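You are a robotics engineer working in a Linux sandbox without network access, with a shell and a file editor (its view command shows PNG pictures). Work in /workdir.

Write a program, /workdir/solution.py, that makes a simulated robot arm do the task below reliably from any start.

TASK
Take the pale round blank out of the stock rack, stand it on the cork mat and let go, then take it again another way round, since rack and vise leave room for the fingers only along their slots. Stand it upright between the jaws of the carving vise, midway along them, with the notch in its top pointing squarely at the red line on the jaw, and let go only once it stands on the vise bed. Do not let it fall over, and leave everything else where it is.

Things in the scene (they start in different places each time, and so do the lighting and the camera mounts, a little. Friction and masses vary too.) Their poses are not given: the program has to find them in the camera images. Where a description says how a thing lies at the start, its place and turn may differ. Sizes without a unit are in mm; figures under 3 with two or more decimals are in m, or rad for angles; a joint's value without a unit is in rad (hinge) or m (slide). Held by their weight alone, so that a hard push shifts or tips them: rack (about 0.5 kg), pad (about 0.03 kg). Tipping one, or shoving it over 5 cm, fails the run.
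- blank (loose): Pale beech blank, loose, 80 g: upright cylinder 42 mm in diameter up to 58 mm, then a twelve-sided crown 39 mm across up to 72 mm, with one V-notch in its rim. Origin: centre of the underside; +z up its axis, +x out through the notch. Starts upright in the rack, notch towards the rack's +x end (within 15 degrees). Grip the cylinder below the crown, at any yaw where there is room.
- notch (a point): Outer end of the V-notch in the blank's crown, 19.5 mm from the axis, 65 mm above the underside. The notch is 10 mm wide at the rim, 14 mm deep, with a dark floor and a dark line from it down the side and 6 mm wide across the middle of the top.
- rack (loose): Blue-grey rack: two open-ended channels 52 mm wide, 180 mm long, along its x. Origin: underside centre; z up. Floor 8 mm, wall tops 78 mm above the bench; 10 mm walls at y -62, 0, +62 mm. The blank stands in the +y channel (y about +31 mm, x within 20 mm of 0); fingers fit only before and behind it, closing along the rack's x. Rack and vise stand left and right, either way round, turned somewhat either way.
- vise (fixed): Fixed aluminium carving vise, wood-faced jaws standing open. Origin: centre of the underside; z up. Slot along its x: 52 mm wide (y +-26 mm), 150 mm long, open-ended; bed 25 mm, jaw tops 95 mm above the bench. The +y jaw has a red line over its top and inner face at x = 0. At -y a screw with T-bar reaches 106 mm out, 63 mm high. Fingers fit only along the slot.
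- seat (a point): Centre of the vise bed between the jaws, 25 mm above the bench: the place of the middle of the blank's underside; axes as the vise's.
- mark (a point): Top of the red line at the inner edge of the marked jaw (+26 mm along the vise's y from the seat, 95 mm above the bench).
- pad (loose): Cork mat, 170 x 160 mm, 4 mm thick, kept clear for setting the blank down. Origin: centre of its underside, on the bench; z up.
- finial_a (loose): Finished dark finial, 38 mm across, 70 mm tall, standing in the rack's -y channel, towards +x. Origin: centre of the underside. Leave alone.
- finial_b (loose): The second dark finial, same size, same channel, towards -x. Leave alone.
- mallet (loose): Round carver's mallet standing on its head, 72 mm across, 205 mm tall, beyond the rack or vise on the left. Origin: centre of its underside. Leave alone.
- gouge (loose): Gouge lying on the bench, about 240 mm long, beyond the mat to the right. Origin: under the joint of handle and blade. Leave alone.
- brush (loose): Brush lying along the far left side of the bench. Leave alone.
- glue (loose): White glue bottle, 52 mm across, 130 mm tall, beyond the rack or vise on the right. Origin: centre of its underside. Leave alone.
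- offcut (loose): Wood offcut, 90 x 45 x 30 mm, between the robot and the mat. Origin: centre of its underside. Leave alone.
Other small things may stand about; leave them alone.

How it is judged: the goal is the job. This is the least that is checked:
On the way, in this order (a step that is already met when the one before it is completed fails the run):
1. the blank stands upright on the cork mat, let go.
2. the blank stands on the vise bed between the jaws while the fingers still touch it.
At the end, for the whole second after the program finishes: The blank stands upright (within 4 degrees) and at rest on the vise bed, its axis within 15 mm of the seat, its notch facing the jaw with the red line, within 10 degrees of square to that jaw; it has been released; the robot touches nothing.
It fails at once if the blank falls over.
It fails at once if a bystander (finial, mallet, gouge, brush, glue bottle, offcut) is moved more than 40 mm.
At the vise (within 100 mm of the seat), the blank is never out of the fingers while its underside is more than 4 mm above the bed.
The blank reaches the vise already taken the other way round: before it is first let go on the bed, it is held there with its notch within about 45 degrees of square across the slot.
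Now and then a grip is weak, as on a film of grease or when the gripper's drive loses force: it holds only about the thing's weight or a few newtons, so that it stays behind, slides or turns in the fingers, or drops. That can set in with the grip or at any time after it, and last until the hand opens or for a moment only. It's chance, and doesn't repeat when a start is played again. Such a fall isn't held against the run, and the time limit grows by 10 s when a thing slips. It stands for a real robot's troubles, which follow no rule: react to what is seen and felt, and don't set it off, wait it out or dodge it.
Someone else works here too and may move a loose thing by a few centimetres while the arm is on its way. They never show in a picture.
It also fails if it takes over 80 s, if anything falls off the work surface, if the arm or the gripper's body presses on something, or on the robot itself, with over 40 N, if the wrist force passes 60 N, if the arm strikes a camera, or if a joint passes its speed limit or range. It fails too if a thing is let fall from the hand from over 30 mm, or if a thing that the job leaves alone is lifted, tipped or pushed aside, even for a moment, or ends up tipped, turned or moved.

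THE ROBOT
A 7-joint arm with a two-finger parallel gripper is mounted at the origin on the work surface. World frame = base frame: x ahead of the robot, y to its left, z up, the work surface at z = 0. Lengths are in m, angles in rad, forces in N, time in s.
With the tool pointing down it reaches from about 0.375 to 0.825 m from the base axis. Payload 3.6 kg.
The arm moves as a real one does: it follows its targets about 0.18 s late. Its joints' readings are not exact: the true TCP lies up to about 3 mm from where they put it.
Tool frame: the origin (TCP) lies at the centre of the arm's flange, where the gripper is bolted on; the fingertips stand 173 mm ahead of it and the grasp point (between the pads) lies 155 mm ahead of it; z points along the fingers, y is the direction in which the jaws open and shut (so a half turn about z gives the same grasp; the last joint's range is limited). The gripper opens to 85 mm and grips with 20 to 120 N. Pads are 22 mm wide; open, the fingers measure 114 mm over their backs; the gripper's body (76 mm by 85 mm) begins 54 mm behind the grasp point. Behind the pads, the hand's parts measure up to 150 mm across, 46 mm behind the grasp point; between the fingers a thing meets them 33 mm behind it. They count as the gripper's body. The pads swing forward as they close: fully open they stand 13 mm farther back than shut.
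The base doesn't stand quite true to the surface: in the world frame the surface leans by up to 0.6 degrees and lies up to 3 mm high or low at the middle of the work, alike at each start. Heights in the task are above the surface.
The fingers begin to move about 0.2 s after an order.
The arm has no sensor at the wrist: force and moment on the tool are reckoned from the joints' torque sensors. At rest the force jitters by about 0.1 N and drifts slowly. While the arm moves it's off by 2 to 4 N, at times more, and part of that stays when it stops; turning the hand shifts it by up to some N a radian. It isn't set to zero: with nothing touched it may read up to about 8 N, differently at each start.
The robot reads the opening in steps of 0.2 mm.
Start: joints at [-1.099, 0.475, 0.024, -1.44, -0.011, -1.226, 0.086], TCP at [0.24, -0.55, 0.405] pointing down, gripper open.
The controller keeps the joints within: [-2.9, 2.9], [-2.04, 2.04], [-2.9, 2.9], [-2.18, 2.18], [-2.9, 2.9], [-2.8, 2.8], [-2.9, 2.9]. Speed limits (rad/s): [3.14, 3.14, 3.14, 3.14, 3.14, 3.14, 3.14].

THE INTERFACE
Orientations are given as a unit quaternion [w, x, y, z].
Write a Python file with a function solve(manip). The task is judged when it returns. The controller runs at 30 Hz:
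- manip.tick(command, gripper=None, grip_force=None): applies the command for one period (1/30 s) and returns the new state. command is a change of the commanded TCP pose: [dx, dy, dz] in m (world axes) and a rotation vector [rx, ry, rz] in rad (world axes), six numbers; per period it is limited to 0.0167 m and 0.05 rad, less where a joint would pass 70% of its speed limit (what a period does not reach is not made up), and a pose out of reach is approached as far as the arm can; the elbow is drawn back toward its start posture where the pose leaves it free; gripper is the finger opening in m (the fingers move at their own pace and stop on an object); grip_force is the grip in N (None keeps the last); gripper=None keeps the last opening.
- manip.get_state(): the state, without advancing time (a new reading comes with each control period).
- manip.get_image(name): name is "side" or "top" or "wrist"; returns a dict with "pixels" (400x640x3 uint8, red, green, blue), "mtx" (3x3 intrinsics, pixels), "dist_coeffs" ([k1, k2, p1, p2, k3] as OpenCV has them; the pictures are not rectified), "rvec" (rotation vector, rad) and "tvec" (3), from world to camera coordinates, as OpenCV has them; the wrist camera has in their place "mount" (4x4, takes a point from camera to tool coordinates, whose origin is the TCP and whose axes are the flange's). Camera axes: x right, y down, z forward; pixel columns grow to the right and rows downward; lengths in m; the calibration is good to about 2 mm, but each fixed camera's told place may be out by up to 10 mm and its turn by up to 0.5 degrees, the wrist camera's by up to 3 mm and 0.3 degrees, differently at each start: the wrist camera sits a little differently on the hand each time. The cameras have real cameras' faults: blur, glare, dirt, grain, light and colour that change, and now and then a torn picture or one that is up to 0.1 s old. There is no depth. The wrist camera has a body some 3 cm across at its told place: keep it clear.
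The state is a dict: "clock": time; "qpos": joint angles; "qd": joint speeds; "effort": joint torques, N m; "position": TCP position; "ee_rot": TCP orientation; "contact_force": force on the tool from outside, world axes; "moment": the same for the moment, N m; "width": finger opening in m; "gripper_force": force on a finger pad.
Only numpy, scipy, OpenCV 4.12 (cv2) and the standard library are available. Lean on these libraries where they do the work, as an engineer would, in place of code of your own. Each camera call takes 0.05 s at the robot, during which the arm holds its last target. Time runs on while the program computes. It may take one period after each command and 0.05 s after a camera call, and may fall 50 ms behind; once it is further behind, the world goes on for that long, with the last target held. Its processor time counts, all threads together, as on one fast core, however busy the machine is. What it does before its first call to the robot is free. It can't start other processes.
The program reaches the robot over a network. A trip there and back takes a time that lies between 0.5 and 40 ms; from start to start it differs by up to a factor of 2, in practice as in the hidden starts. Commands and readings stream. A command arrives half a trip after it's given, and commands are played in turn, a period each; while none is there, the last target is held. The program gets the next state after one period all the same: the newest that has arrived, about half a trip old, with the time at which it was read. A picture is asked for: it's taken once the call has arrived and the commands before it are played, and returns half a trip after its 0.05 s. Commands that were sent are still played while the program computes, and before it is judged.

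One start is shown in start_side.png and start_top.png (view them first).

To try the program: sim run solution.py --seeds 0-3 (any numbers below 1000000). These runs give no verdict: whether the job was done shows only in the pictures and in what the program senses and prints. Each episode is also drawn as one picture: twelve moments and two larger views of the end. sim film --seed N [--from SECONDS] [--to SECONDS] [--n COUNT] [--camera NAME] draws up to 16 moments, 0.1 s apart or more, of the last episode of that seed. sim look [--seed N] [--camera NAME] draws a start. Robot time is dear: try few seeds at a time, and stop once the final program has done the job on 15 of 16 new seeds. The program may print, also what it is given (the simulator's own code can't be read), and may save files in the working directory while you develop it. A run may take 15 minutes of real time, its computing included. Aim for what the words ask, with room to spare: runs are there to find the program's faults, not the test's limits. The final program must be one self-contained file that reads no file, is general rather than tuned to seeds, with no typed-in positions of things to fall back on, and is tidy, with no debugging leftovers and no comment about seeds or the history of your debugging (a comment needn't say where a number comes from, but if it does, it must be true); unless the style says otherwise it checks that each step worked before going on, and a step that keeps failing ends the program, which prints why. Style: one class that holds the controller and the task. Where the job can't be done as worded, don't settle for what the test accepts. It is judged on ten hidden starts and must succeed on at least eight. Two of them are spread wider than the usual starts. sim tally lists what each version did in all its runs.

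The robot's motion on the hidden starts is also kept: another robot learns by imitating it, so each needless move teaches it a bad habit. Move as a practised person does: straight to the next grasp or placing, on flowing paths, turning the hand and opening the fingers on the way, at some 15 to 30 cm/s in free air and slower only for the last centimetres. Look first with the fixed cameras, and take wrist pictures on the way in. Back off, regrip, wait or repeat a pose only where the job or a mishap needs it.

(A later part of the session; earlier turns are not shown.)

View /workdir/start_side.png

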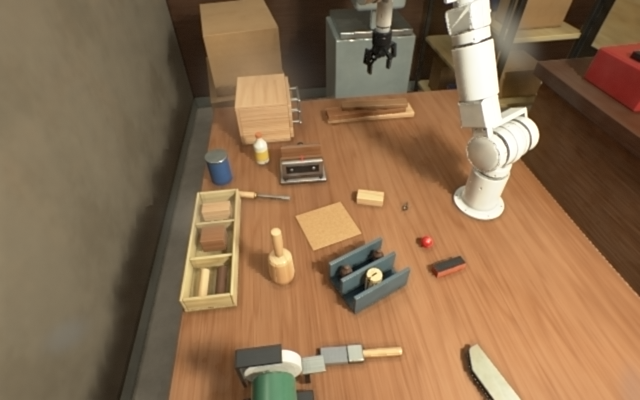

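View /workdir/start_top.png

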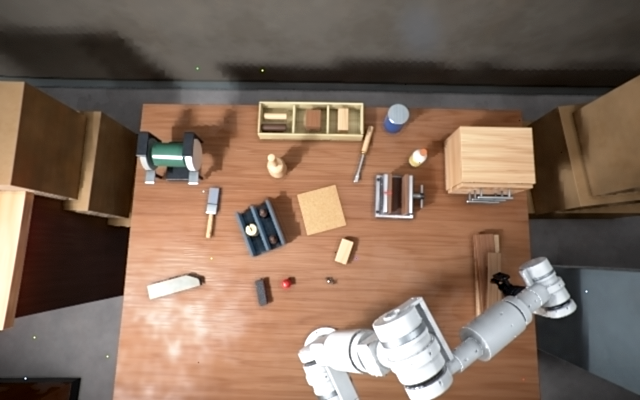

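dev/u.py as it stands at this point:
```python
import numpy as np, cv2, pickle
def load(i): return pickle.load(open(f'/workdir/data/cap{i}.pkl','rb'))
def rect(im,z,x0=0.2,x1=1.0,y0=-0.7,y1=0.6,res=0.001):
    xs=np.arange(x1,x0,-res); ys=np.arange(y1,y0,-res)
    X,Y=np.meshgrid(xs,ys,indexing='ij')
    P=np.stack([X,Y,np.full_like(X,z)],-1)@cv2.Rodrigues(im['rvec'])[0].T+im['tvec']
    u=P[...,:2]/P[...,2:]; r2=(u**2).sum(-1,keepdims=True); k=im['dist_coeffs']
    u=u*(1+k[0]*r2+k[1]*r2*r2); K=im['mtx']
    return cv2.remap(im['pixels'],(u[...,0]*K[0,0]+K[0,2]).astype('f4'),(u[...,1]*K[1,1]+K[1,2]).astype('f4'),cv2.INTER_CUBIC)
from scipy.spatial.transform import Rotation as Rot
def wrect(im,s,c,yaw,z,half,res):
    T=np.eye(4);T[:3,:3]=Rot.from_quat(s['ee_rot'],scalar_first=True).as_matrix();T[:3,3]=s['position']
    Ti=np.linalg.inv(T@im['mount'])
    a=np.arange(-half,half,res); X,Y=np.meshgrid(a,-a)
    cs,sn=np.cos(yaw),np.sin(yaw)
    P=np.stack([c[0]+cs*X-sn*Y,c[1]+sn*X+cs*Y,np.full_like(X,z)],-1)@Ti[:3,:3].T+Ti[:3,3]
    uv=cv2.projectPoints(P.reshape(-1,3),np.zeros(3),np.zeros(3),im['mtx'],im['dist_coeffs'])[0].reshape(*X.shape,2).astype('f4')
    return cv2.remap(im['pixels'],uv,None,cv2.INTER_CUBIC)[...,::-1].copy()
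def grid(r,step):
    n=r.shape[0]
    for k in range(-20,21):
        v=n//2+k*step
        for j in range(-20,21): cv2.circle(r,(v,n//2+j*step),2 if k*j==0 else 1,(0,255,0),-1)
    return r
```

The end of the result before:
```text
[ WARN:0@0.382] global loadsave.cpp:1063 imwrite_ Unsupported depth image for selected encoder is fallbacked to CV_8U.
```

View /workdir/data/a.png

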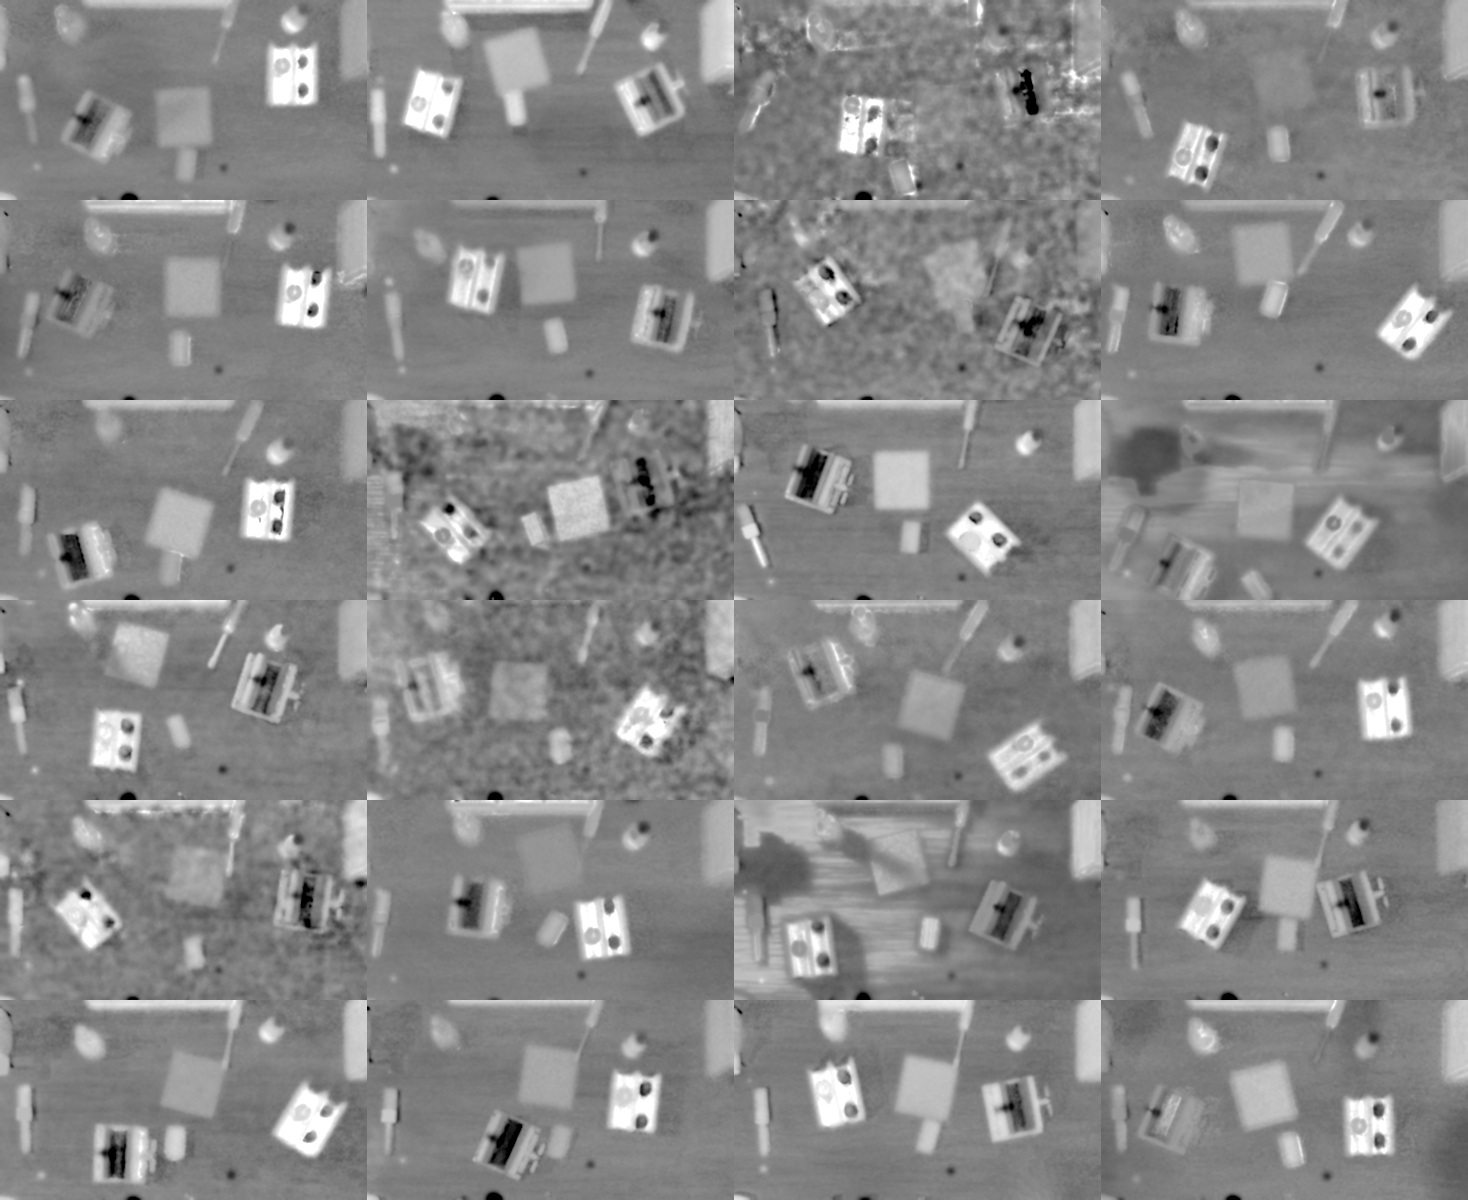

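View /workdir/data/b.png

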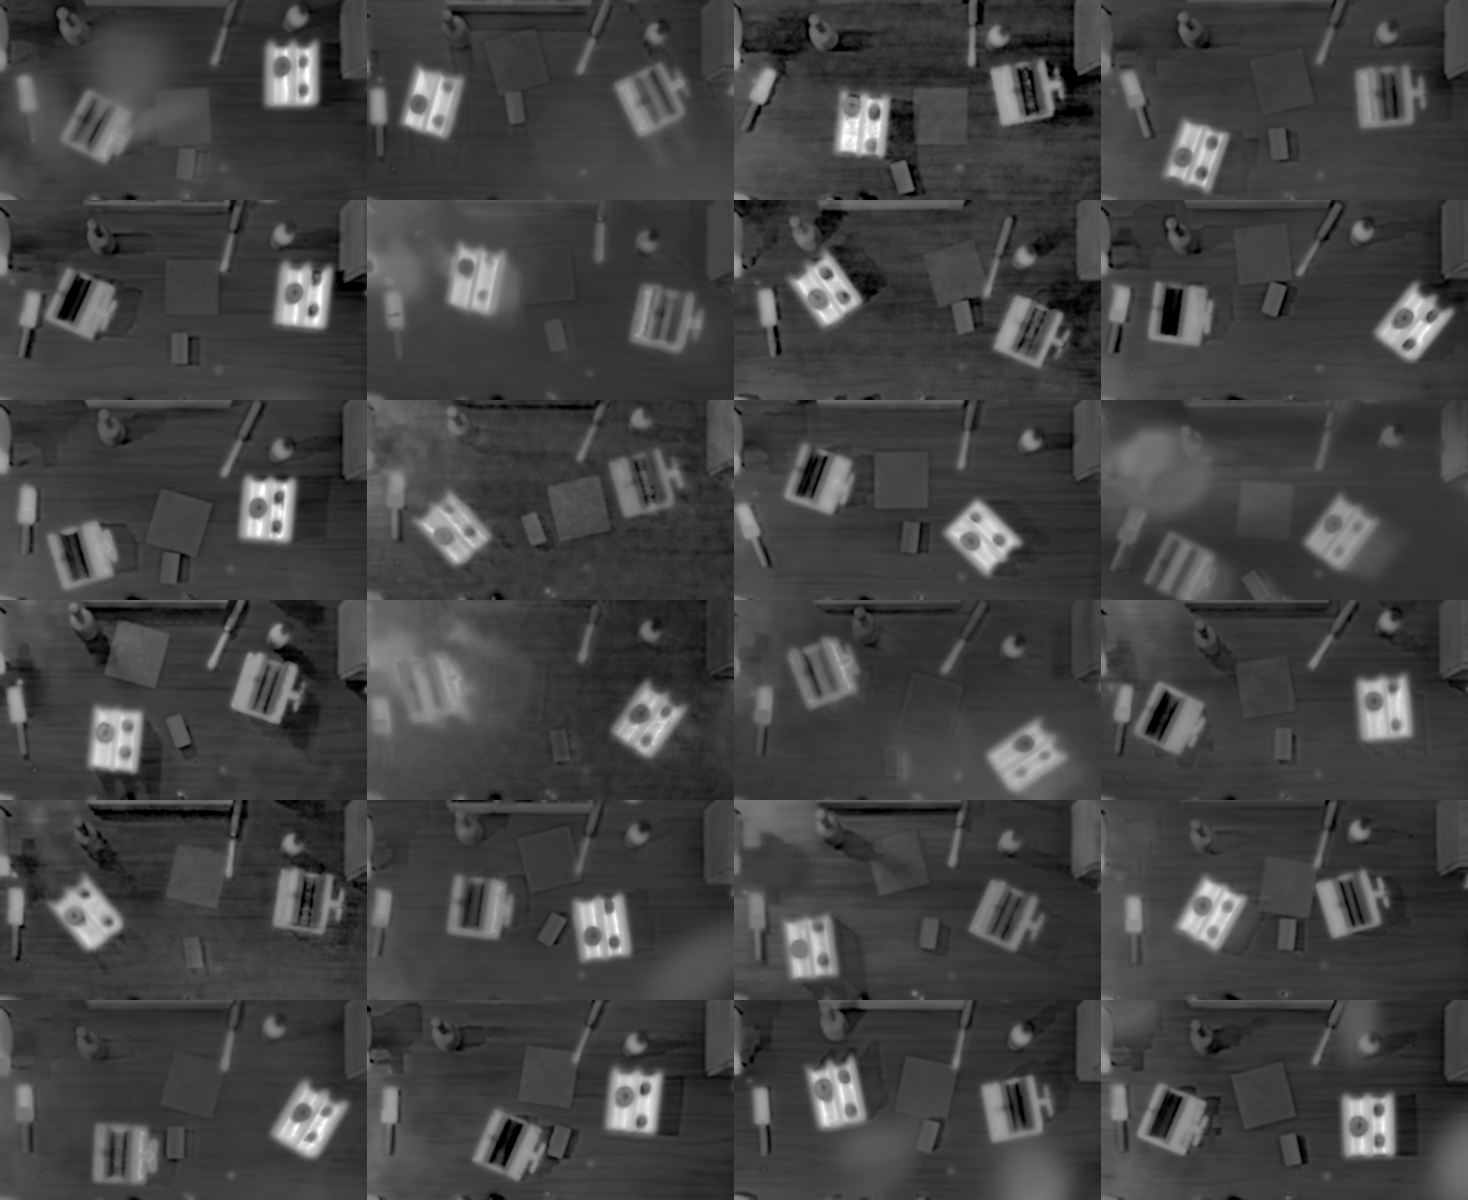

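```bash
cd /workdir; cat > dev/vis.py <<'E'
from types import SimpleNamespace

import cv2
import numpy as np
from scipy.spatial.transform import Rotation

cv2.setNumThreads(1)

BLANK_HEIGHT, BLANK_RADIUS = 0.072, 0.021
RACK_FLOOR, RACK_TOP, RACK_CHANNEL_Y = 0.008, 0.078, 0.031
VISE_BED, VISE_TOP = 0.025, 0.095
MAT_TOP = 0.004


def wrap(angle, period=2 * np.pi):
    return (angle + period / 2) % period - period / 2


def turned(angle):
    return np.array([[np.cos(angle), -np.sin(angle)], [np.sin(angle), np.cos(angle)]])


def edge_model(lines, spacing, signed=False):
    """Points and left-hand normals along polylines given in mm; if signed, left is the brighter side."""
    points, normals = [], []
    for line in lines:
        line = np.array(line, float) / 1000
        for a, b in zip(line, line[1:]):
            length = np.linalg.norm(b - a)
            count = max(2, round(length * 1000 / spacing))
            points.append(a + np.outer((np.arange(count) + 0.5) / count, b - a))
            normals.append(np.tile(turned(np.pi / 2) @ (b - a) / length, (count, 1)))
    points = np.vstack(points)
    return SimpleNamespace(points=points, normals=np.vstack(normals), signed=signed,
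                           radius=np.linalg.norm(points, axis=1).max())


def box(x, y0, y1):
    return [(-x, y0), (x, y0), (x, y1), (-x, y1), (-x, y0)]


CROWN = [(20.2 * np.cos(a), 20.2 * np.sin(a)) for a in np.radians(np.arange(15, 346, 30))]
BLANK = edge_model([CROWN], 2.0, True)
_b = edge_model([[CROWN[-1], (10.5, 0), CROWN[0]], box(9, -3, 3)[::-1]], 0.8, True)
BLANK.points=np.vstack([BLANK.points,_b.points]); BLANK.normals=np.vstack([BLANK.normals,_b.normals])
RACK = edge_model([box(90, y - 5, y + 5) for y in (-62, 0, 62)], 5)
VISE = edge_model([box(75, 26, 38), box(75, -38, -26),
                   [(72, 39), (72, 54), (-72, 54), (-72, 39)], [(72, -39), (72, -54), (-72, -54), (-72, -39)],
                   [(3, 26), (3, 55)], [(-3, 26), (-3, 55)]], 4)
MAT = edge_model([box(85, -80, 80)], 4)
# Log colour to brightness, blue against red, and green against both.
CHANNELS = np.array([[0.3, 0.5, 0.2], [-1.2, 0, 1.2], [-1.2, 2.0, -0.8]], np.float32)
LOG = np.log(np.arange(256, dtype=np.float32) + 20)


def make_view(image, camera_to_world):
    return SimpleNamespace(pixels=image["pixels"], mtx=image["mtx"], dist=image["dist_coeffs"],
                           to_camera=np.linalg.inv(camera_to_world), eye=camera_to_world[:3, 3],
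                           clear=np.full(image["pixels"].shape[:2], 255, np.uint8))


def fixed_view(image):
    T=np.eye(4); T[:3,:3]=cv2.Rodrigues(image["rvec"])[0]; T[:3,3]=image["tvec"]
    return make_view(image,np.linalg.inv(T))


def rectify(view, pose, half, res):
    """The picture laid on the level plane through pose (x, y, z, yaw), and where it is valid."""
    size = 2 * np.ceil(np.broadcast_to(half, 2) / res).astype(int) + 1
    plane = np.zeros((4, 3))
    plane[:2, :2] = turned(pose[3]) * res
    plane[:, 2] = *(pose[:2] - plane[:2, :2] @ (size // 2)), pose[2], 1
    maps = cv2.initUndistortRectifyMap(view.mtx, view.dist, np.linalg.inv(view.to_camera[:3] @ plane),
                                       np.eye(3), tuple(size), cv2.CV_32FC1)
    patch = cv2.remap(view.pixels, *maps, cv2.INTER_LINEAR, borderMode=cv2.BORDER_REPLICATE)
    valid = cv2.remap(view.clear, *maps, cv2.INTER_NEAREST) > 0
    return cv2.transform(cv2.LUT(patch, LOG), CHANNELS), valid


def direction_field(patch, valid, signed):
    """Edge direction per pixel, of length near 1 on a clear edge; unsigned edges have their angle doubled."""
    if signed:
        patch = patch[..., :1]
    gx, gy = (cv2.Sobel(patch, cv2.CV_32F, *d).reshape(patch.shape) for d in ((1, 0), (0, 1)))
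    xx, yy, xy = (np.einsum("ijk,ijk->ij", a, b) for a, b in ((gx, gx), (gy, gy), (gx, gy)))
    energy = xx + yy
    energy += 4 * np.median(energy[::3, ::3]) + 1e-3
    if signed:
        field = np.dstack([gx, gy]) * (valid / np.sqrt(energy))[..., None]
    else:
        field = np.dstack([xx - yy, 2 * xy]) * (valid / energy)[..., None]
    return field


def search(view, model, guess, reach, turn, res):
    """Best match of the model within reach (m) and turn (rad) of the guess: pose and score."""
    patch, valid = rectify(view, guess, model.radius + np.asarray(reach) + 2 * res, res / 2)
    field = direction_field(cv2.pyrDown(patch), valid[::2, ::2], model.signed)
    half = int(model.radius / res) + 1
    steps = int(np.ceil(turn * half / 2.5))
    best = (-np.inf,)
    for angle in np.linspace(-turn, turn, 2 * steps + 1):
        cells = np.round(model.points @ turned(angle).T / res).astype(int) + half
        heading = (np.arctan2(*model.normals.T[::-1]) + angle) * (1 if model.signed else 2)
        template = np.zeros((2 * half + 1, 2 * half + 1, 2), np.float32)
        np.add.at(template, (cells[:, 1], cells[:, 0]), np.c_[np.cos(heading), np.sin(heading)])
        _, score, _, corner = cv2.minMaxLoc(cv2.matchTemplate(field, template, cv2.TM_CCORR))
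        best = max(best, (score / len(cells), corner, angle))
    score, corner, angle = best
    shift = (np.add(corner, half) - (np.array(patch.shape[1::-1]) - 1) / 4) * res
    return guess + np.r_[turned(guess[3]) @ shift, 0, angle], score


def fit(view, model, pose, res, height_doubt):
    """Pull the model onto the nearest edges; its apparent size gives the height.

    Returns the pose, the share of the model in sight, and the share of that which lies on an edge.
    """
    patch, valid = rectify(view, pose, model.radius + 16 * res, res)
    patch = cv2.GaussianBlur(patch, (0, 0), 1.0)
    centre = patch.shape[0] // 2
    points, normals = model.points / res, model.normals
    inside = cv2.erode(valid.astype(np.uint8), np.ones((7, 7), np.uint8))
    seen = inside[tuple(np.round(points[:, ::-1] + centre).astype(int).T)] > 0
    if seen.sum() < 20:
        return pose, 0.0, 0.0
    points, normals = points[seen], normals[seen]
    across = points @ turned(np.pi / 2).T
    jacobian = np.c_[normals, (across * normals).sum(1), (points * normals).sum(1)]
    depth = view.eye[2] - pose[2]
    prior = np.diag([0.1, 0.1, 10, (2 * depth / height_doubt) ** 2])
    change = np.zeros(4)
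    offsets = np.arange(-7, 7.1, 0.5)
    for window in (4.0, 3.0, 2.0, 1.5):
        moved = points + change[:2] + change[2] * across + change[3] * points + centre
        probes = (moved[:, None] + offsets[:, None] * normals[:, None]).astype(np.float32)
        slope = np.gradient(cv2.remap(patch, probes, None, cv2.INTER_LINEAR), axis=1)
        strength = np.maximum(slope[..., 0], 0) if model.signed else np.linalg.norm(slope, axis=2)
        left, middle, right = strength[:, :-2], strength[:, 1:-1], strength[:, 2:]
        peaks = middle * (middle >= left) * (middle > right) * np.exp(-0.5 * (offsets[1:-1] / window) ** 2)
        pick = np.arange(len(points)), peaks.argmax(1)
        left, middle, right = left[pick], middle[pick], right[pick]
        found = peaks[pick] > 0
        gap = offsets[1:-1][pick[1]] + found * 0.25 * (right - left) / (np.abs(2 * middle - left - right) + 1e-9)
        wanted = gap + jacobian @ change
        trust = found * np.minimum(1, middle / (np.median(middle) + 1e-9))
        for _ in range(3):
            miss = wanted - jacobian @ change
            weighted = jacobian.T * trust / (1 + (2 * miss / window) ** 2) ** 2
            change = np.linalg.solve(weighted @ jacobian + prior, weighted @ wanted)
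    agreed = found & (np.abs(wanted - jacobian @ change) < 1.0)
    apparent = np.r_[pose[:2] + turned(pose[3]) @ change[:2] * res, pose[2]]
    position = view.eye + (apparent - view.eye) / (1 + change[3])
    return np.r_[position, pose[3] + change[2]], seen.mean(), agreed.mean()


def project(view, points):
    local = points @ view.to_camera[:3, :3].T + view.to_camera[:3, 3]
    return cv2.projectPoints(local, np.zeros(3), np.zeros(3), view.mtx, view.dist)[0][:, 0]
E
cat > dev/t1.py <<'E'
import sys,time; sys.path.insert(0,'dev')
from vis import *
from u import load
def draw(img,view,model,pose,col,k=1,o=(0,0)):
    P=np.c_[model.points@turned(pose[3]).T+pose[:2],np.full(len(model.points),pose[2])]
    for u in project(view,P): cv2.circle(img,tuple(((u+.5-o)*k).astype(int)),1 if k>2 else 0,col,-1)
if __name__=='__main__':
  out=[]
  for s in range(24):
    v=fixed_view(load(s)['imgs'][0][1]); t=time.process_time()
    c=np.array([.55,0,.05,0]); p,_=rectify(v,c,(.27,.52),.005)
    b=p[...,1]; r=cv2.blur(b,(24,24))-cv2.blur(b,(56,56))
    loc=np.array(cv2.minMaxLoc(r)[3]); xy=c[:2]+(loc-np.array(b.shape[::-1])//2)*.005
    rack,s1=search(v,RACK,np.r_[xy,RACK_TOP,0],.035,1.5,.004)
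    rack,_,q1=fit(v,RACK,rack,.002,.002)
    vise,s2=search(v,VISE,np.r_[.55,-np.sign(rack[1])*.28,VISE_TOP,0],.22,1.5,.004)
    vise,_,q2=fit(v,VISE,vise,.002,.002)
    mat,s3=search(v,MAT,np.r_[.58,0,MAT_TOP,0],.22,.8,.004)
    mat,_,q3=fit(v,MAT,mat,.002,.002)
    t=time.process_time()-t
    f=lambda p:'%.3f %.3f %4.0f'%(p[0],p[1],np.degrees(p[3]))
    print(s,'rack',f(rack),'%.2f %.2f'%(s1,q1),'vise',f(vise),'%.2f %.2f'%(s2,q2),'mat',f(mat),'%.2f %.2f'%(s3,q3),'%.2f'%t)
    img=cv2.resize(v.pixels[120:280,180:480,::-1],None,fx=1.6,fy=1.6)
    for m,p in ((RACK,rack),(VISE,vise),(MAT,mat)): draw(img,v,m,p,(0,255,0),1.6,(180,120))
    out.append(img)
  cv2.imwrite('data/a.png',np.vstack([np.hstack(out[i*4:i*4+4]) for i in range(6)]))
E
python3 dev/t1.py
```

View /workdir/data/a.png

```text
0 rack 0.611 -0.312   -0 0.58 0.51 vise 0.476 0.258  -28 0.69 0.50 mat 0.500 0.002    3 0.63 0.91 0.18
1 rack 0.536 0.340  -16 0.62 0.68 vise 0.542 -0.295   26 0.62 0.54 mat 0.666 0.101   16 0.65 0.73 0.13
2 rack 0.469 0.164   -6 0.68 0.39 vise 0.570 -0.304   12 0.57 0.33 mat 0.503 -0.068    0 0.64 0.98 0.13
3 rack 0.383 0.255  -19 0.78 0.53 vise 0.557 -0.289    5 0.67 0.35 mat 0.606 0.009   13 0.68 0.96 0.13
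4 rack 0.548 -0.338   -1 0.62 0.22 vise 0.540 0.306  -24 0.69 0.44 mat 0.586 -0.024   -0 0.58 0.67 0.13
5 rack 0.603 0.217  -11 0.62 0.87 vise 0.494 -0.329  -13 0.66 0.33 mat 0.629 0.014    6 0.81 0.98 0.13
6 rack 0.571 0.262   36 0.65 0.48 vise 0.456 -0.328  -24 0.59 0.62 mat 0.620 0.198   36 0.46 0.55 0.13
7 rack 0.478 -0.372  -38 0.61 0.56 vise 0.507 0.317   -6 0.71 0.47 mat 0.688 0.066    6 0.71 0.94 0.13
8 rack 0.513 -0.241   -5 0.60 0.63 vise 0.384 0.310   16 0.67 0.46 mat 0.482 0.015  -17 0.75 0.98 0.13
9 rack 0.461 0.283   42 0.60 0.53 vise 0.597 -0.271   16 0.54 0.54 mat 0.526 -0.084   13 0.72 1.00 0.13
10 rack 0.435 -0.187   45 0.61 0.70 vise 0.611 0.296  -20 0.68 0.45 mat 0.610 0.049    0 0.80 0.99 0.12
11 rack 0.450 -0.158  -37 0.68 0.55 vise 0.347 0.311  -27 0.61 0.50 mat 0.522 0.059   -5 0.56 0.87 0.13
12 rack 0.428 0.196   -6 0.65 0.50 vise 0.585 -0.236  -19 0.61 0.32 mat 0.688 0.140  -15 0.78 1.00 0.13
13 rack 0.480 -0.276  -35 0.57 0.71 vise 0.585 0.362   15 0.64 0.64 mat 0.577 0.099   -5 0.66 0.99 0.13
14 rack 0.382 -0.309  -56 0.67 0.57 vise 0.629 0.281   20 0.62 0.56 mat 0.534 -0.039  -15 0.75 1.00 0.12
15 rack 0.515 -0.285    5 0.62 0.71 vise 0.487 0.346  -25 0.69 0.45 mat 0.590 0.058    9 0.59 0.90 0.13
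16 rack 0.499 0.275   40 0.57 0.66 vise 0.543 -0.353   -8 0.55 0.48 mat 0.624 -0.041  -13 0.51 0.79 0.12
17 rack 0.464 -0.146    8 0.62 0.66 vise 0.528 0.222   -8 0.66 0.48 mat 0.673 0.004   14 0.78 0.98 0.12
18 rack 0.405 0.307    7 0.62 0.57 vise 0.504 -0.252  -24 0.64 0.38 mat 0.526 -0.209  -24 0.40 0.74 0.13
19 rack 0.504 0.213  -29 0.74 0.65 vise 0.537 -0.186   17 0.68 0.39 mat 0.538 -0.187   17 0.76 0.75 0.13
20 rack 0.488 -0.361  -31 0.64 0.68 vise 0.382 0.190   -1 0.67 0.32 mat 0.389 0.191   -3 0.68 0.70 0.13
21 rack 0.534 -0.237   -7 0.59 0.61 vise 0.420 0.130  -23 0.64 0.39 mat 0.621 0.007   -9 0.69 0.95 0.13
22 rack 0.561 0.234   12 0.76 0.47 vise 0.523 -0.281   11 0.70 0.59 mat 0.585 -0.026  -12 0.59 0.91 0.13
23 rack 0.469 -0.241    2 0.61 0.61 vise 0.498 0.333  -22 0.71 0.55 mat 0.564 0.064   15 0.81 0.96 0.13
```

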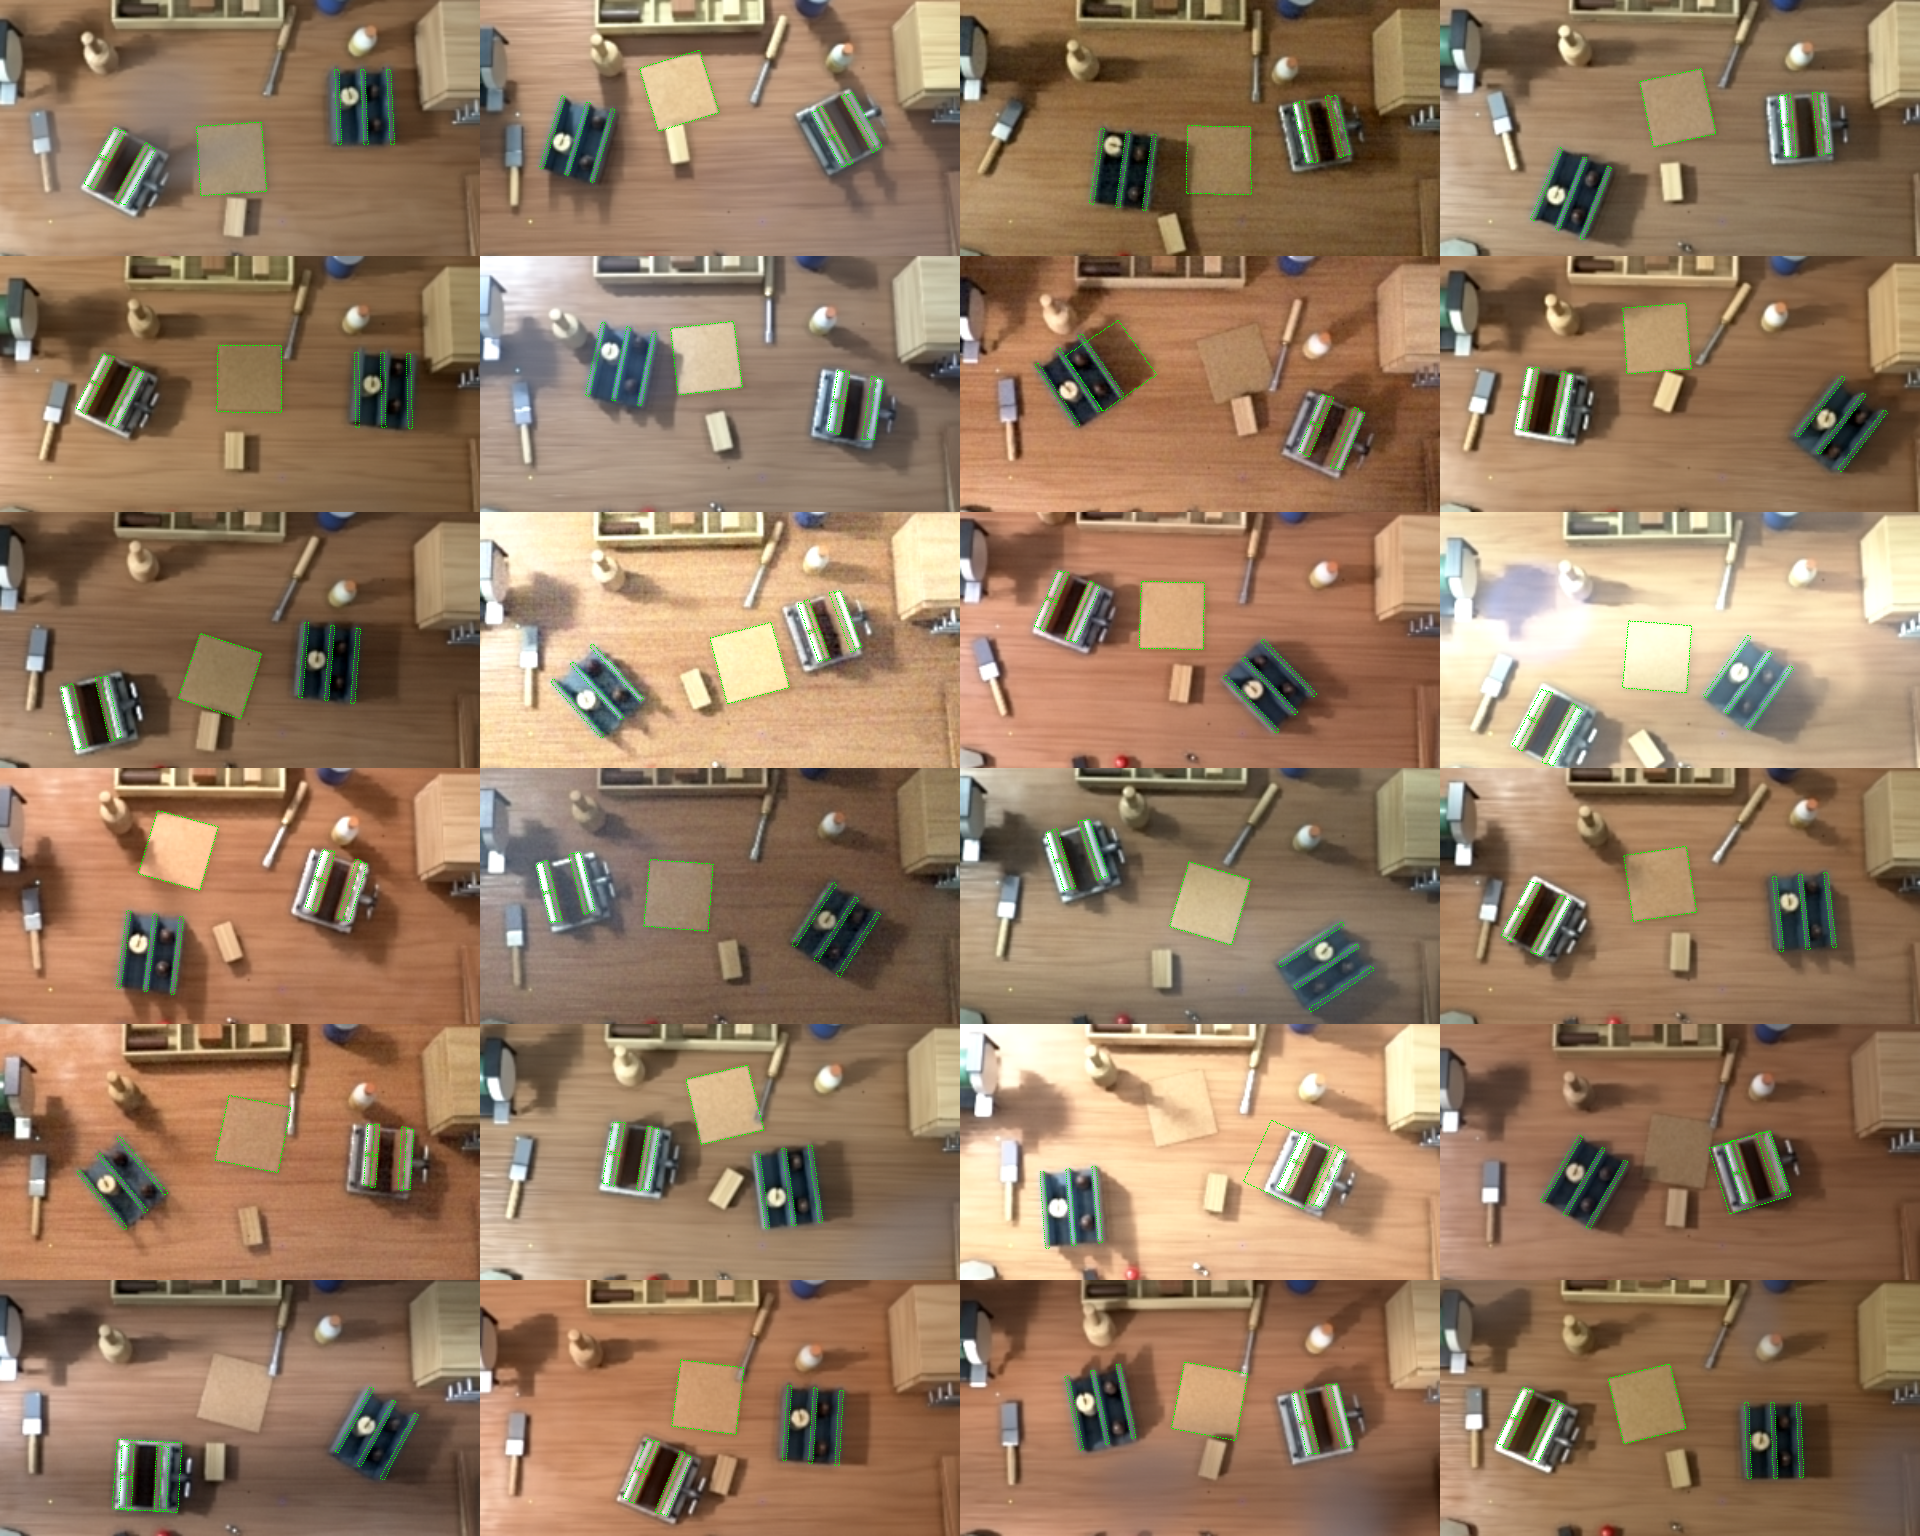

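```bash
cd /workdir; cat >> dev/vis.py <<'E'


def hide(view, points):
    """Mark the outline of these world points as out of sight."""
    cv2.fillConvexPoly(view.clear, cv2.convexHull(np.clip(project(view, points), -2000, 2000).astype(np.int32)), 0)


def block(pose, half_x, half_y, bottom):
    corners = np.array(box(half_x, -half_y, half_y)[:4]) @ turned(pose[3]).T + pose[:2]
    return np.vstack([np.c_[corners, np.full(4, z)] for z in (bottom, pose[2])])
E
cat > dev/t2.py <<'E'
import sys,time; sys.path.insert(0,'dev')
from vis import *
from u import load,pickle
from t1 import draw
f=lambda p:'%.4f %.4f %.4f %5.1f'%(p[0],p[1],p[2],np.degrees(p[3]))
for s in range(24):
    vs=[fixed_view(load(s)['imgs'][k][1]) for k in (0,1)]; v=vs[0]
    c=np.array([.55,0,.05,0]); p,_=rectify(v,c,(.27,.52),.005)
    b=p[...,1]; r=cv2.blur(b,(24,24))-cv2.blur(b,(56,56))
    loc=np.array(cv2.minMaxLoc(r)[3]); xy=c[:2]+(loc-np.array(b.shape[::-1])//2)*.005
    rack,s1=search(v,RACK,np.r_[xy,RACK_TOP,0],.035,1.5,.004)
    vise,s2=search(v,VISE,np.r_[.55,-np.sign(rack[1])*.28,VISE_TOP,0],.22,1.5,.004)
    o=''
    for v in vs:
        hide(v,block(rack,.095,.072,0)); hide(v,block(vise,.088,.085,0))
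        mat,s3=search(v,MAT,np.r_[.58,0,MAT_TOP,0],.22,.8,.004)
        m,vis,q3=fit(v,MAT,mat,.002,.002)
        o+=f(m)+' %.2f %.2f %.2f | '%(s3,vis,q3)
    p,_=rectify(vs[0],vise,(.04,.06),.002); red=-p[...,2]-p[...,1]*.3
    red=cv2.blur(red,(3,9))-cv2.blur(red,(15,9))
    p,_=rectify(vs[0],rack,(.09,.04),.002); g=cv2.blur(p[...,0],(15,15))-cv2.blur(p[...,0],(31,31)); _,mx,_,l=cv2.minMaxLoc(g)
    print(s,o,'red %.2f %.2f'%(red[47:55,14:27].max(),red[6:14,14:27].max()),'blank',(np.array(l)-[45,20])*2,'%.2f'%mx)
log,pics=pickle.load(open('data/ex1.pkl','rb'))
out=[]
for n,im,s in pics[:8]:
    T=np.eye(4);T[:3,:3]=Rotation.from_quat(s['ee_rot'],scalar_first=True).as_matrix();T[:3,3]=s['position']
    v=make_view(im,T@im['mount']); img=im['pixels'][...,::-1].copy()
    jobs={'v':[(VISE,[.542,-.295,.095,.45],.035,.12,.002,.0006)],'m':[(MAT,[.666,.1,.004,.28],.06,.3,.003,.001)],'r':[(RACK,[.536,.34,.078,-.28],.06,.25,.002,.0006),(BLANK,[.54,.37,.08,0],.06,np.pi,.001,.0003)]}[n[0]]
    for m,g,reach,turn,r1,r2 in jobs:
        t=time.process_time(); p,sc=search(v,m,np.array(g),reach,turn,r1); t1=time.process_time(); p2,vis,q=fit(v,m,p,r2,.01); t2=time.process_time(); p3,vis,q3=fit(v,m,p2,r2,.01)
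        print(n,f(p),'%.2f'%sc,'|',f(p2),'%.2f %.2f'%(vis,q),'|',f(p3),'%.2f'%q3,'ms %.0f %.0f'%((t1-t)*1e3,(t2-t1)*1e3)); draw(img,v,m,p3,(0,255,0))
    out.append(img)
cv2.imwrite('data/a.png',np.vstack([np.hstack(out[i*2:i*2+2]) for i in range(4)]))
E
python3 dev/t2.py
```

```text
0 0.5004 0.0016 0.0034   3.2 0.63 1.00 0.91 | 0.4896 0.0068 0.0035   4.2 0.62 0.85 0.68 |  red 0.10 0.00 blank [24 32] 0.54
1 0.6658 0.1012 0.0036  16.2 0.65 1.00 0.73 | 0.6717 0.0841 0.0032  15.7 0.68 1.00 0.83 |  red 0.10 0.01 blank [-14  30] 0.52
2 0.5028 -0.0678 0.0036   0.1 0.64 1.00 0.98 | 0.5072 -0.0542 0.0036  -1.4 0.52 0.78 0.72 |  red 0.11 0.01 blank [52 34] 0.63
3 0.6060 0.0085 0.0033  13.3 0.68 1.00 0.96 | 0.6044 0.0126 0.0037  13.5 0.77 1.00 0.76 |  red 0.12 0.01 blank [-18  32] 0.63
4 0.5860 -0.0236 0.0039  -0.5 0.58 1.00 0.67 | 0.5960 -0.0209 0.0035   0.2 0.57 1.00 0.74 |  red 0.12 0.00 blank [10 30] 0.56
5 0.6294 0.0144 0.0033   5.7 0.81 1.00 0.98 | 0.6321 0.0162 0.0037   6.3 0.63 0.71 1.00 |  red 0.10 0.00 blank [22 32] 0.42
6 0.6290 -0.1158 0.0036  17.5 0.39 1.00 0.81 | 0.6296 -0.1085 0.0040  16.8 0.46 1.00 0.75 |  red 0.13 0.01 blank [-8 30] 0.52
7 0.6881 0.0659 0.0034   6.1 0.71 1.00 0.94 | 0.6908 0.0698 0.0034   6.2 0.71 1.00 0.94 |  red 0.12 0.01 blank [-10  32] 0.50
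8 0.4822 0.0151 0.0036 -17.0 0.75 1.00 0.98 | 0.4749 0.0064 0.0040 -16.6 0.73 1.00 0.93 |  red 0.11 0.00 blank [ 2 32] 0.62
9 0.5258 -0.0843 0.0037  12.9 0.72 1.00 1.00 | 0.5196 -0.0685 0.0032  13.9 0.79 1.00 0.63 |  red 0.10 0.00 blank [-6 32] 0.31
10 0.6101 0.0491 0.0036   0.1 0.80 1.00 0.99 | 0.6098 0.0603 0.0030   1.1 0.67 0.81 0.99 |  red 0.13 0.00 blank [20 30] 0.56
11 0.5220 0.0585 0.0034  -4.9 0.56 1.00 0.87 | 0.5430 0.0527 0.0033  -4.6 0.70 1.00 1.00 |  red 0.08 0.01 blank [ 0 28] 0.27
12 0.6884 0.1400 0.0038 -15.3 0.78 1.00 1.00 | 0.6895 0.1350 0.0041 -14.5 0.77 1.00 0.90 |  red 0.12 0.02 blank [22 28] 0.55
13 0.5774 0.0990 0.0035  -5.1 0.66 1.00 0.99 | 0.5610 0.0883 0.0032  -4.8 0.84 1.00 1.00 |  red 0.05 0.01 blank [ 0 30] 0.44
14 0.5335 -0.0387 0.0034 -15.3 0.75 1.00 1.00 | 0.5430 -0.0487 0.0037 -15.2 0.83 1.00 0.99 |  red 0.09 0.00 blank [16 30] 0.41
15 0.5901 0.0585 0.0031   9.4 0.59 1.00 0.90 | 0.5844 0.0580 0.0031   9.2 0.65 1.00 0.93 |  red 0.11 0.00 blank [26 30] 0.51
16 0.6244 -0.0413 0.0037 -13.1 0.51 1.00 0.79 | 0.6383 -0.0433 0.0037 -12.4 0.57 1.00 0.89 |  red 0.10 0.02 blank [18 28] 0.39
17 0.6726 0.0039 0.0033  14.1 0.78 1.00 0.98 | 0.6833 -0.0135 0.0040  14.8 0.71 0.96 0.80 |  red 0.12 0.00 blank [-16  32] 0.57
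18 0.6642 0.0626 0.0039  14.4 0.39 1.00 0.52 | 0.6634 0.0671 0.0039  14.1 0.42 1.00 0.53 |  red 0.11 0.01 blank [ 0 40] 0.43
19 0.5909 -0.0106 0.0040  -8.8 0.36 0.88 0.56 | 0.5943 -0.0204 0.0036  -8.8 0.42 0.74 0.64 |  red 0.12 0.01 blank [ 8 30] 0.53
20 0.5967 -0.0282 0.0035 -14.7 0.66 1.00 0.94 | 0.6072 -0.0244 0.0035 -14.7 0.72 1.00 0.97 |  red 0.12 0.01 blank [ 2 32] 0.49
21 0.6206 0.0069 0.0035  -8.6 0.69 1.00 0.95 | 0.5996 0.0036 0.0037  -8.1 0.56 0.96 0.71 |  red 0.13 0.01 blank [16 30] 0.53
22 0.5845 -0.0258 0.0035 -11.7 0.59 1.00 0.91 | 0.5818 -0.0237 0.0032 -11.2 0.66 1.00 0.88 |  red 0.12 0.01 blank [ 6 40] 0.48
23 0.5641 0.0639 0.0033  14.6 0.81 1.00 0.96 | 0.5616 0.0662 0.0031  15.8 0.79 1.00 0.99 |  red 0.11 0.01 blank [-4 32] 0.59
v25 0.5607 -0.3015 0.0950  25.8 0.75 | 0.5596 -0.3033 0.0966  26.1 1.00 0.61 | 0.5595 -0.3033 0.0971  26.0 0.60 ms 11 4
v18 0.5598 -0.3042 0.0950  25.8 0.72 | 0.5592 -0.3042 0.0978  26.2 1.00 0.63 | 0.5592 -0.3043 0.0980  26.1 0.63 ms 10 3
v13 0.5598 -0.3042 0.0950  25.8 0.59 | 0.5592 -0.3046 0.0967  26.2 1.00 0.64 | 0.5591 -0.3046 0.0968  26.2 0.65 ms 10 3
v20r 0.5544 -0.3023 0.0950  25.8 0.72 | 0.5553 -0.3029 0.0974  26.0 1.00 0.65 | 0.5552 -0.3030 0.0976  26.0 0.67 ms 10 3
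m20 0.6724 0.0940 0.0040  16.0 0.78 | 0.6722 0.0928 0.0031  16.2 0.96 1.00 | 0.6722 0.0928 0.0029  16.3 1.00 ms 14 3
r25 0.5466 0.3297 0.0780 -16.0 0.77 | 0.5458 0.3291 0.0781 -15.2 1.00 0.84 | 0.5457 0.3291 0.0782 -15.2 0.86 ms 26 5
r25 0.5360 0.3650 0.0800 -20.8 0.95 | 0.5355 0.3640 0.0847 -20.0 1.00 0.76 | 0.5354 0.3640 0.0849 -20.3 0.77 ms 93 2
r18 0.5460 0.3278 0.0780 -16.0 0.74 | 0.5456 0.3284 0.0782 -15.3 1.00 0.89 | 0.5456 0.3284 0.0783 -15.3 0.89 ms 26 5
r18 0.5360 0.3640 0.0800 -20.8 0.94 | 0.5353 0.3634 0.0835 -20.0 1.00 0.87 | 0.5353 0.3635 0.0835 -19.9 0.85 ms 95 2
r12 0.5460 0.3278 0.0780 -16.0 0.59 | 0.5458 0.3277 0.0792 -15.1 0.89 0.87 | 0.5457 0.3277 0.0793 -15.1 0.89 ms 26 5
r12 0.5360 0.3640 0.0800 -20.8 0.93 | 0.5356 0.3630 0.0831 -20.5 1.00 0.88 | 0.5356 0.3629 0.0830 -20.3 0.87 ms 93 2
```

```bash
cd /workdir; python3 - <<'E'
import pickle,numpy as np
log,pics=pickle.load(open('data/ex1.pkl','rb'))
log=log[:600]
P=np.array([l[0] for l in log]); M=np.array([l[2]['position'] for l in log]); t=np.array([l[2]['clock'] for l in log])
res=[]
for D in np.arange(0,0.16,0.01):
  for tau in np.arange(.04,.2,.01):
    x=P[0].copy(); out=[x.copy()]
    for i in range(1,len(t)):
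        u=np.array([np.interp(t[i]-D,t,P[:,k]) for k in range(3)])
        x+=(u-x)*(1-np.exp(-(t[i]-t[i-1])/tau)); out.append(x.copy())
    e=(M-np.array(out))[30:]; e-=np.median(e,0); res.append((np.sqrt((e**2).mean()),np.abs(e).max(),D,tau))
for r in sorted(res)[:6]: print(np.round(r,4))
E
```

```text
[0.0017 0.0057 0.15   0.07  ]
[0.0017 0.0057 0.14   0.08  ]
[0.0017 0.0056 0.13   0.09  ]
[0.0017 0.0073 0.15   0.08  ]
[0.0017 0.0073 0.14   0.09  ]
[0.0018 0.0057 0.12   0.1   ]
```

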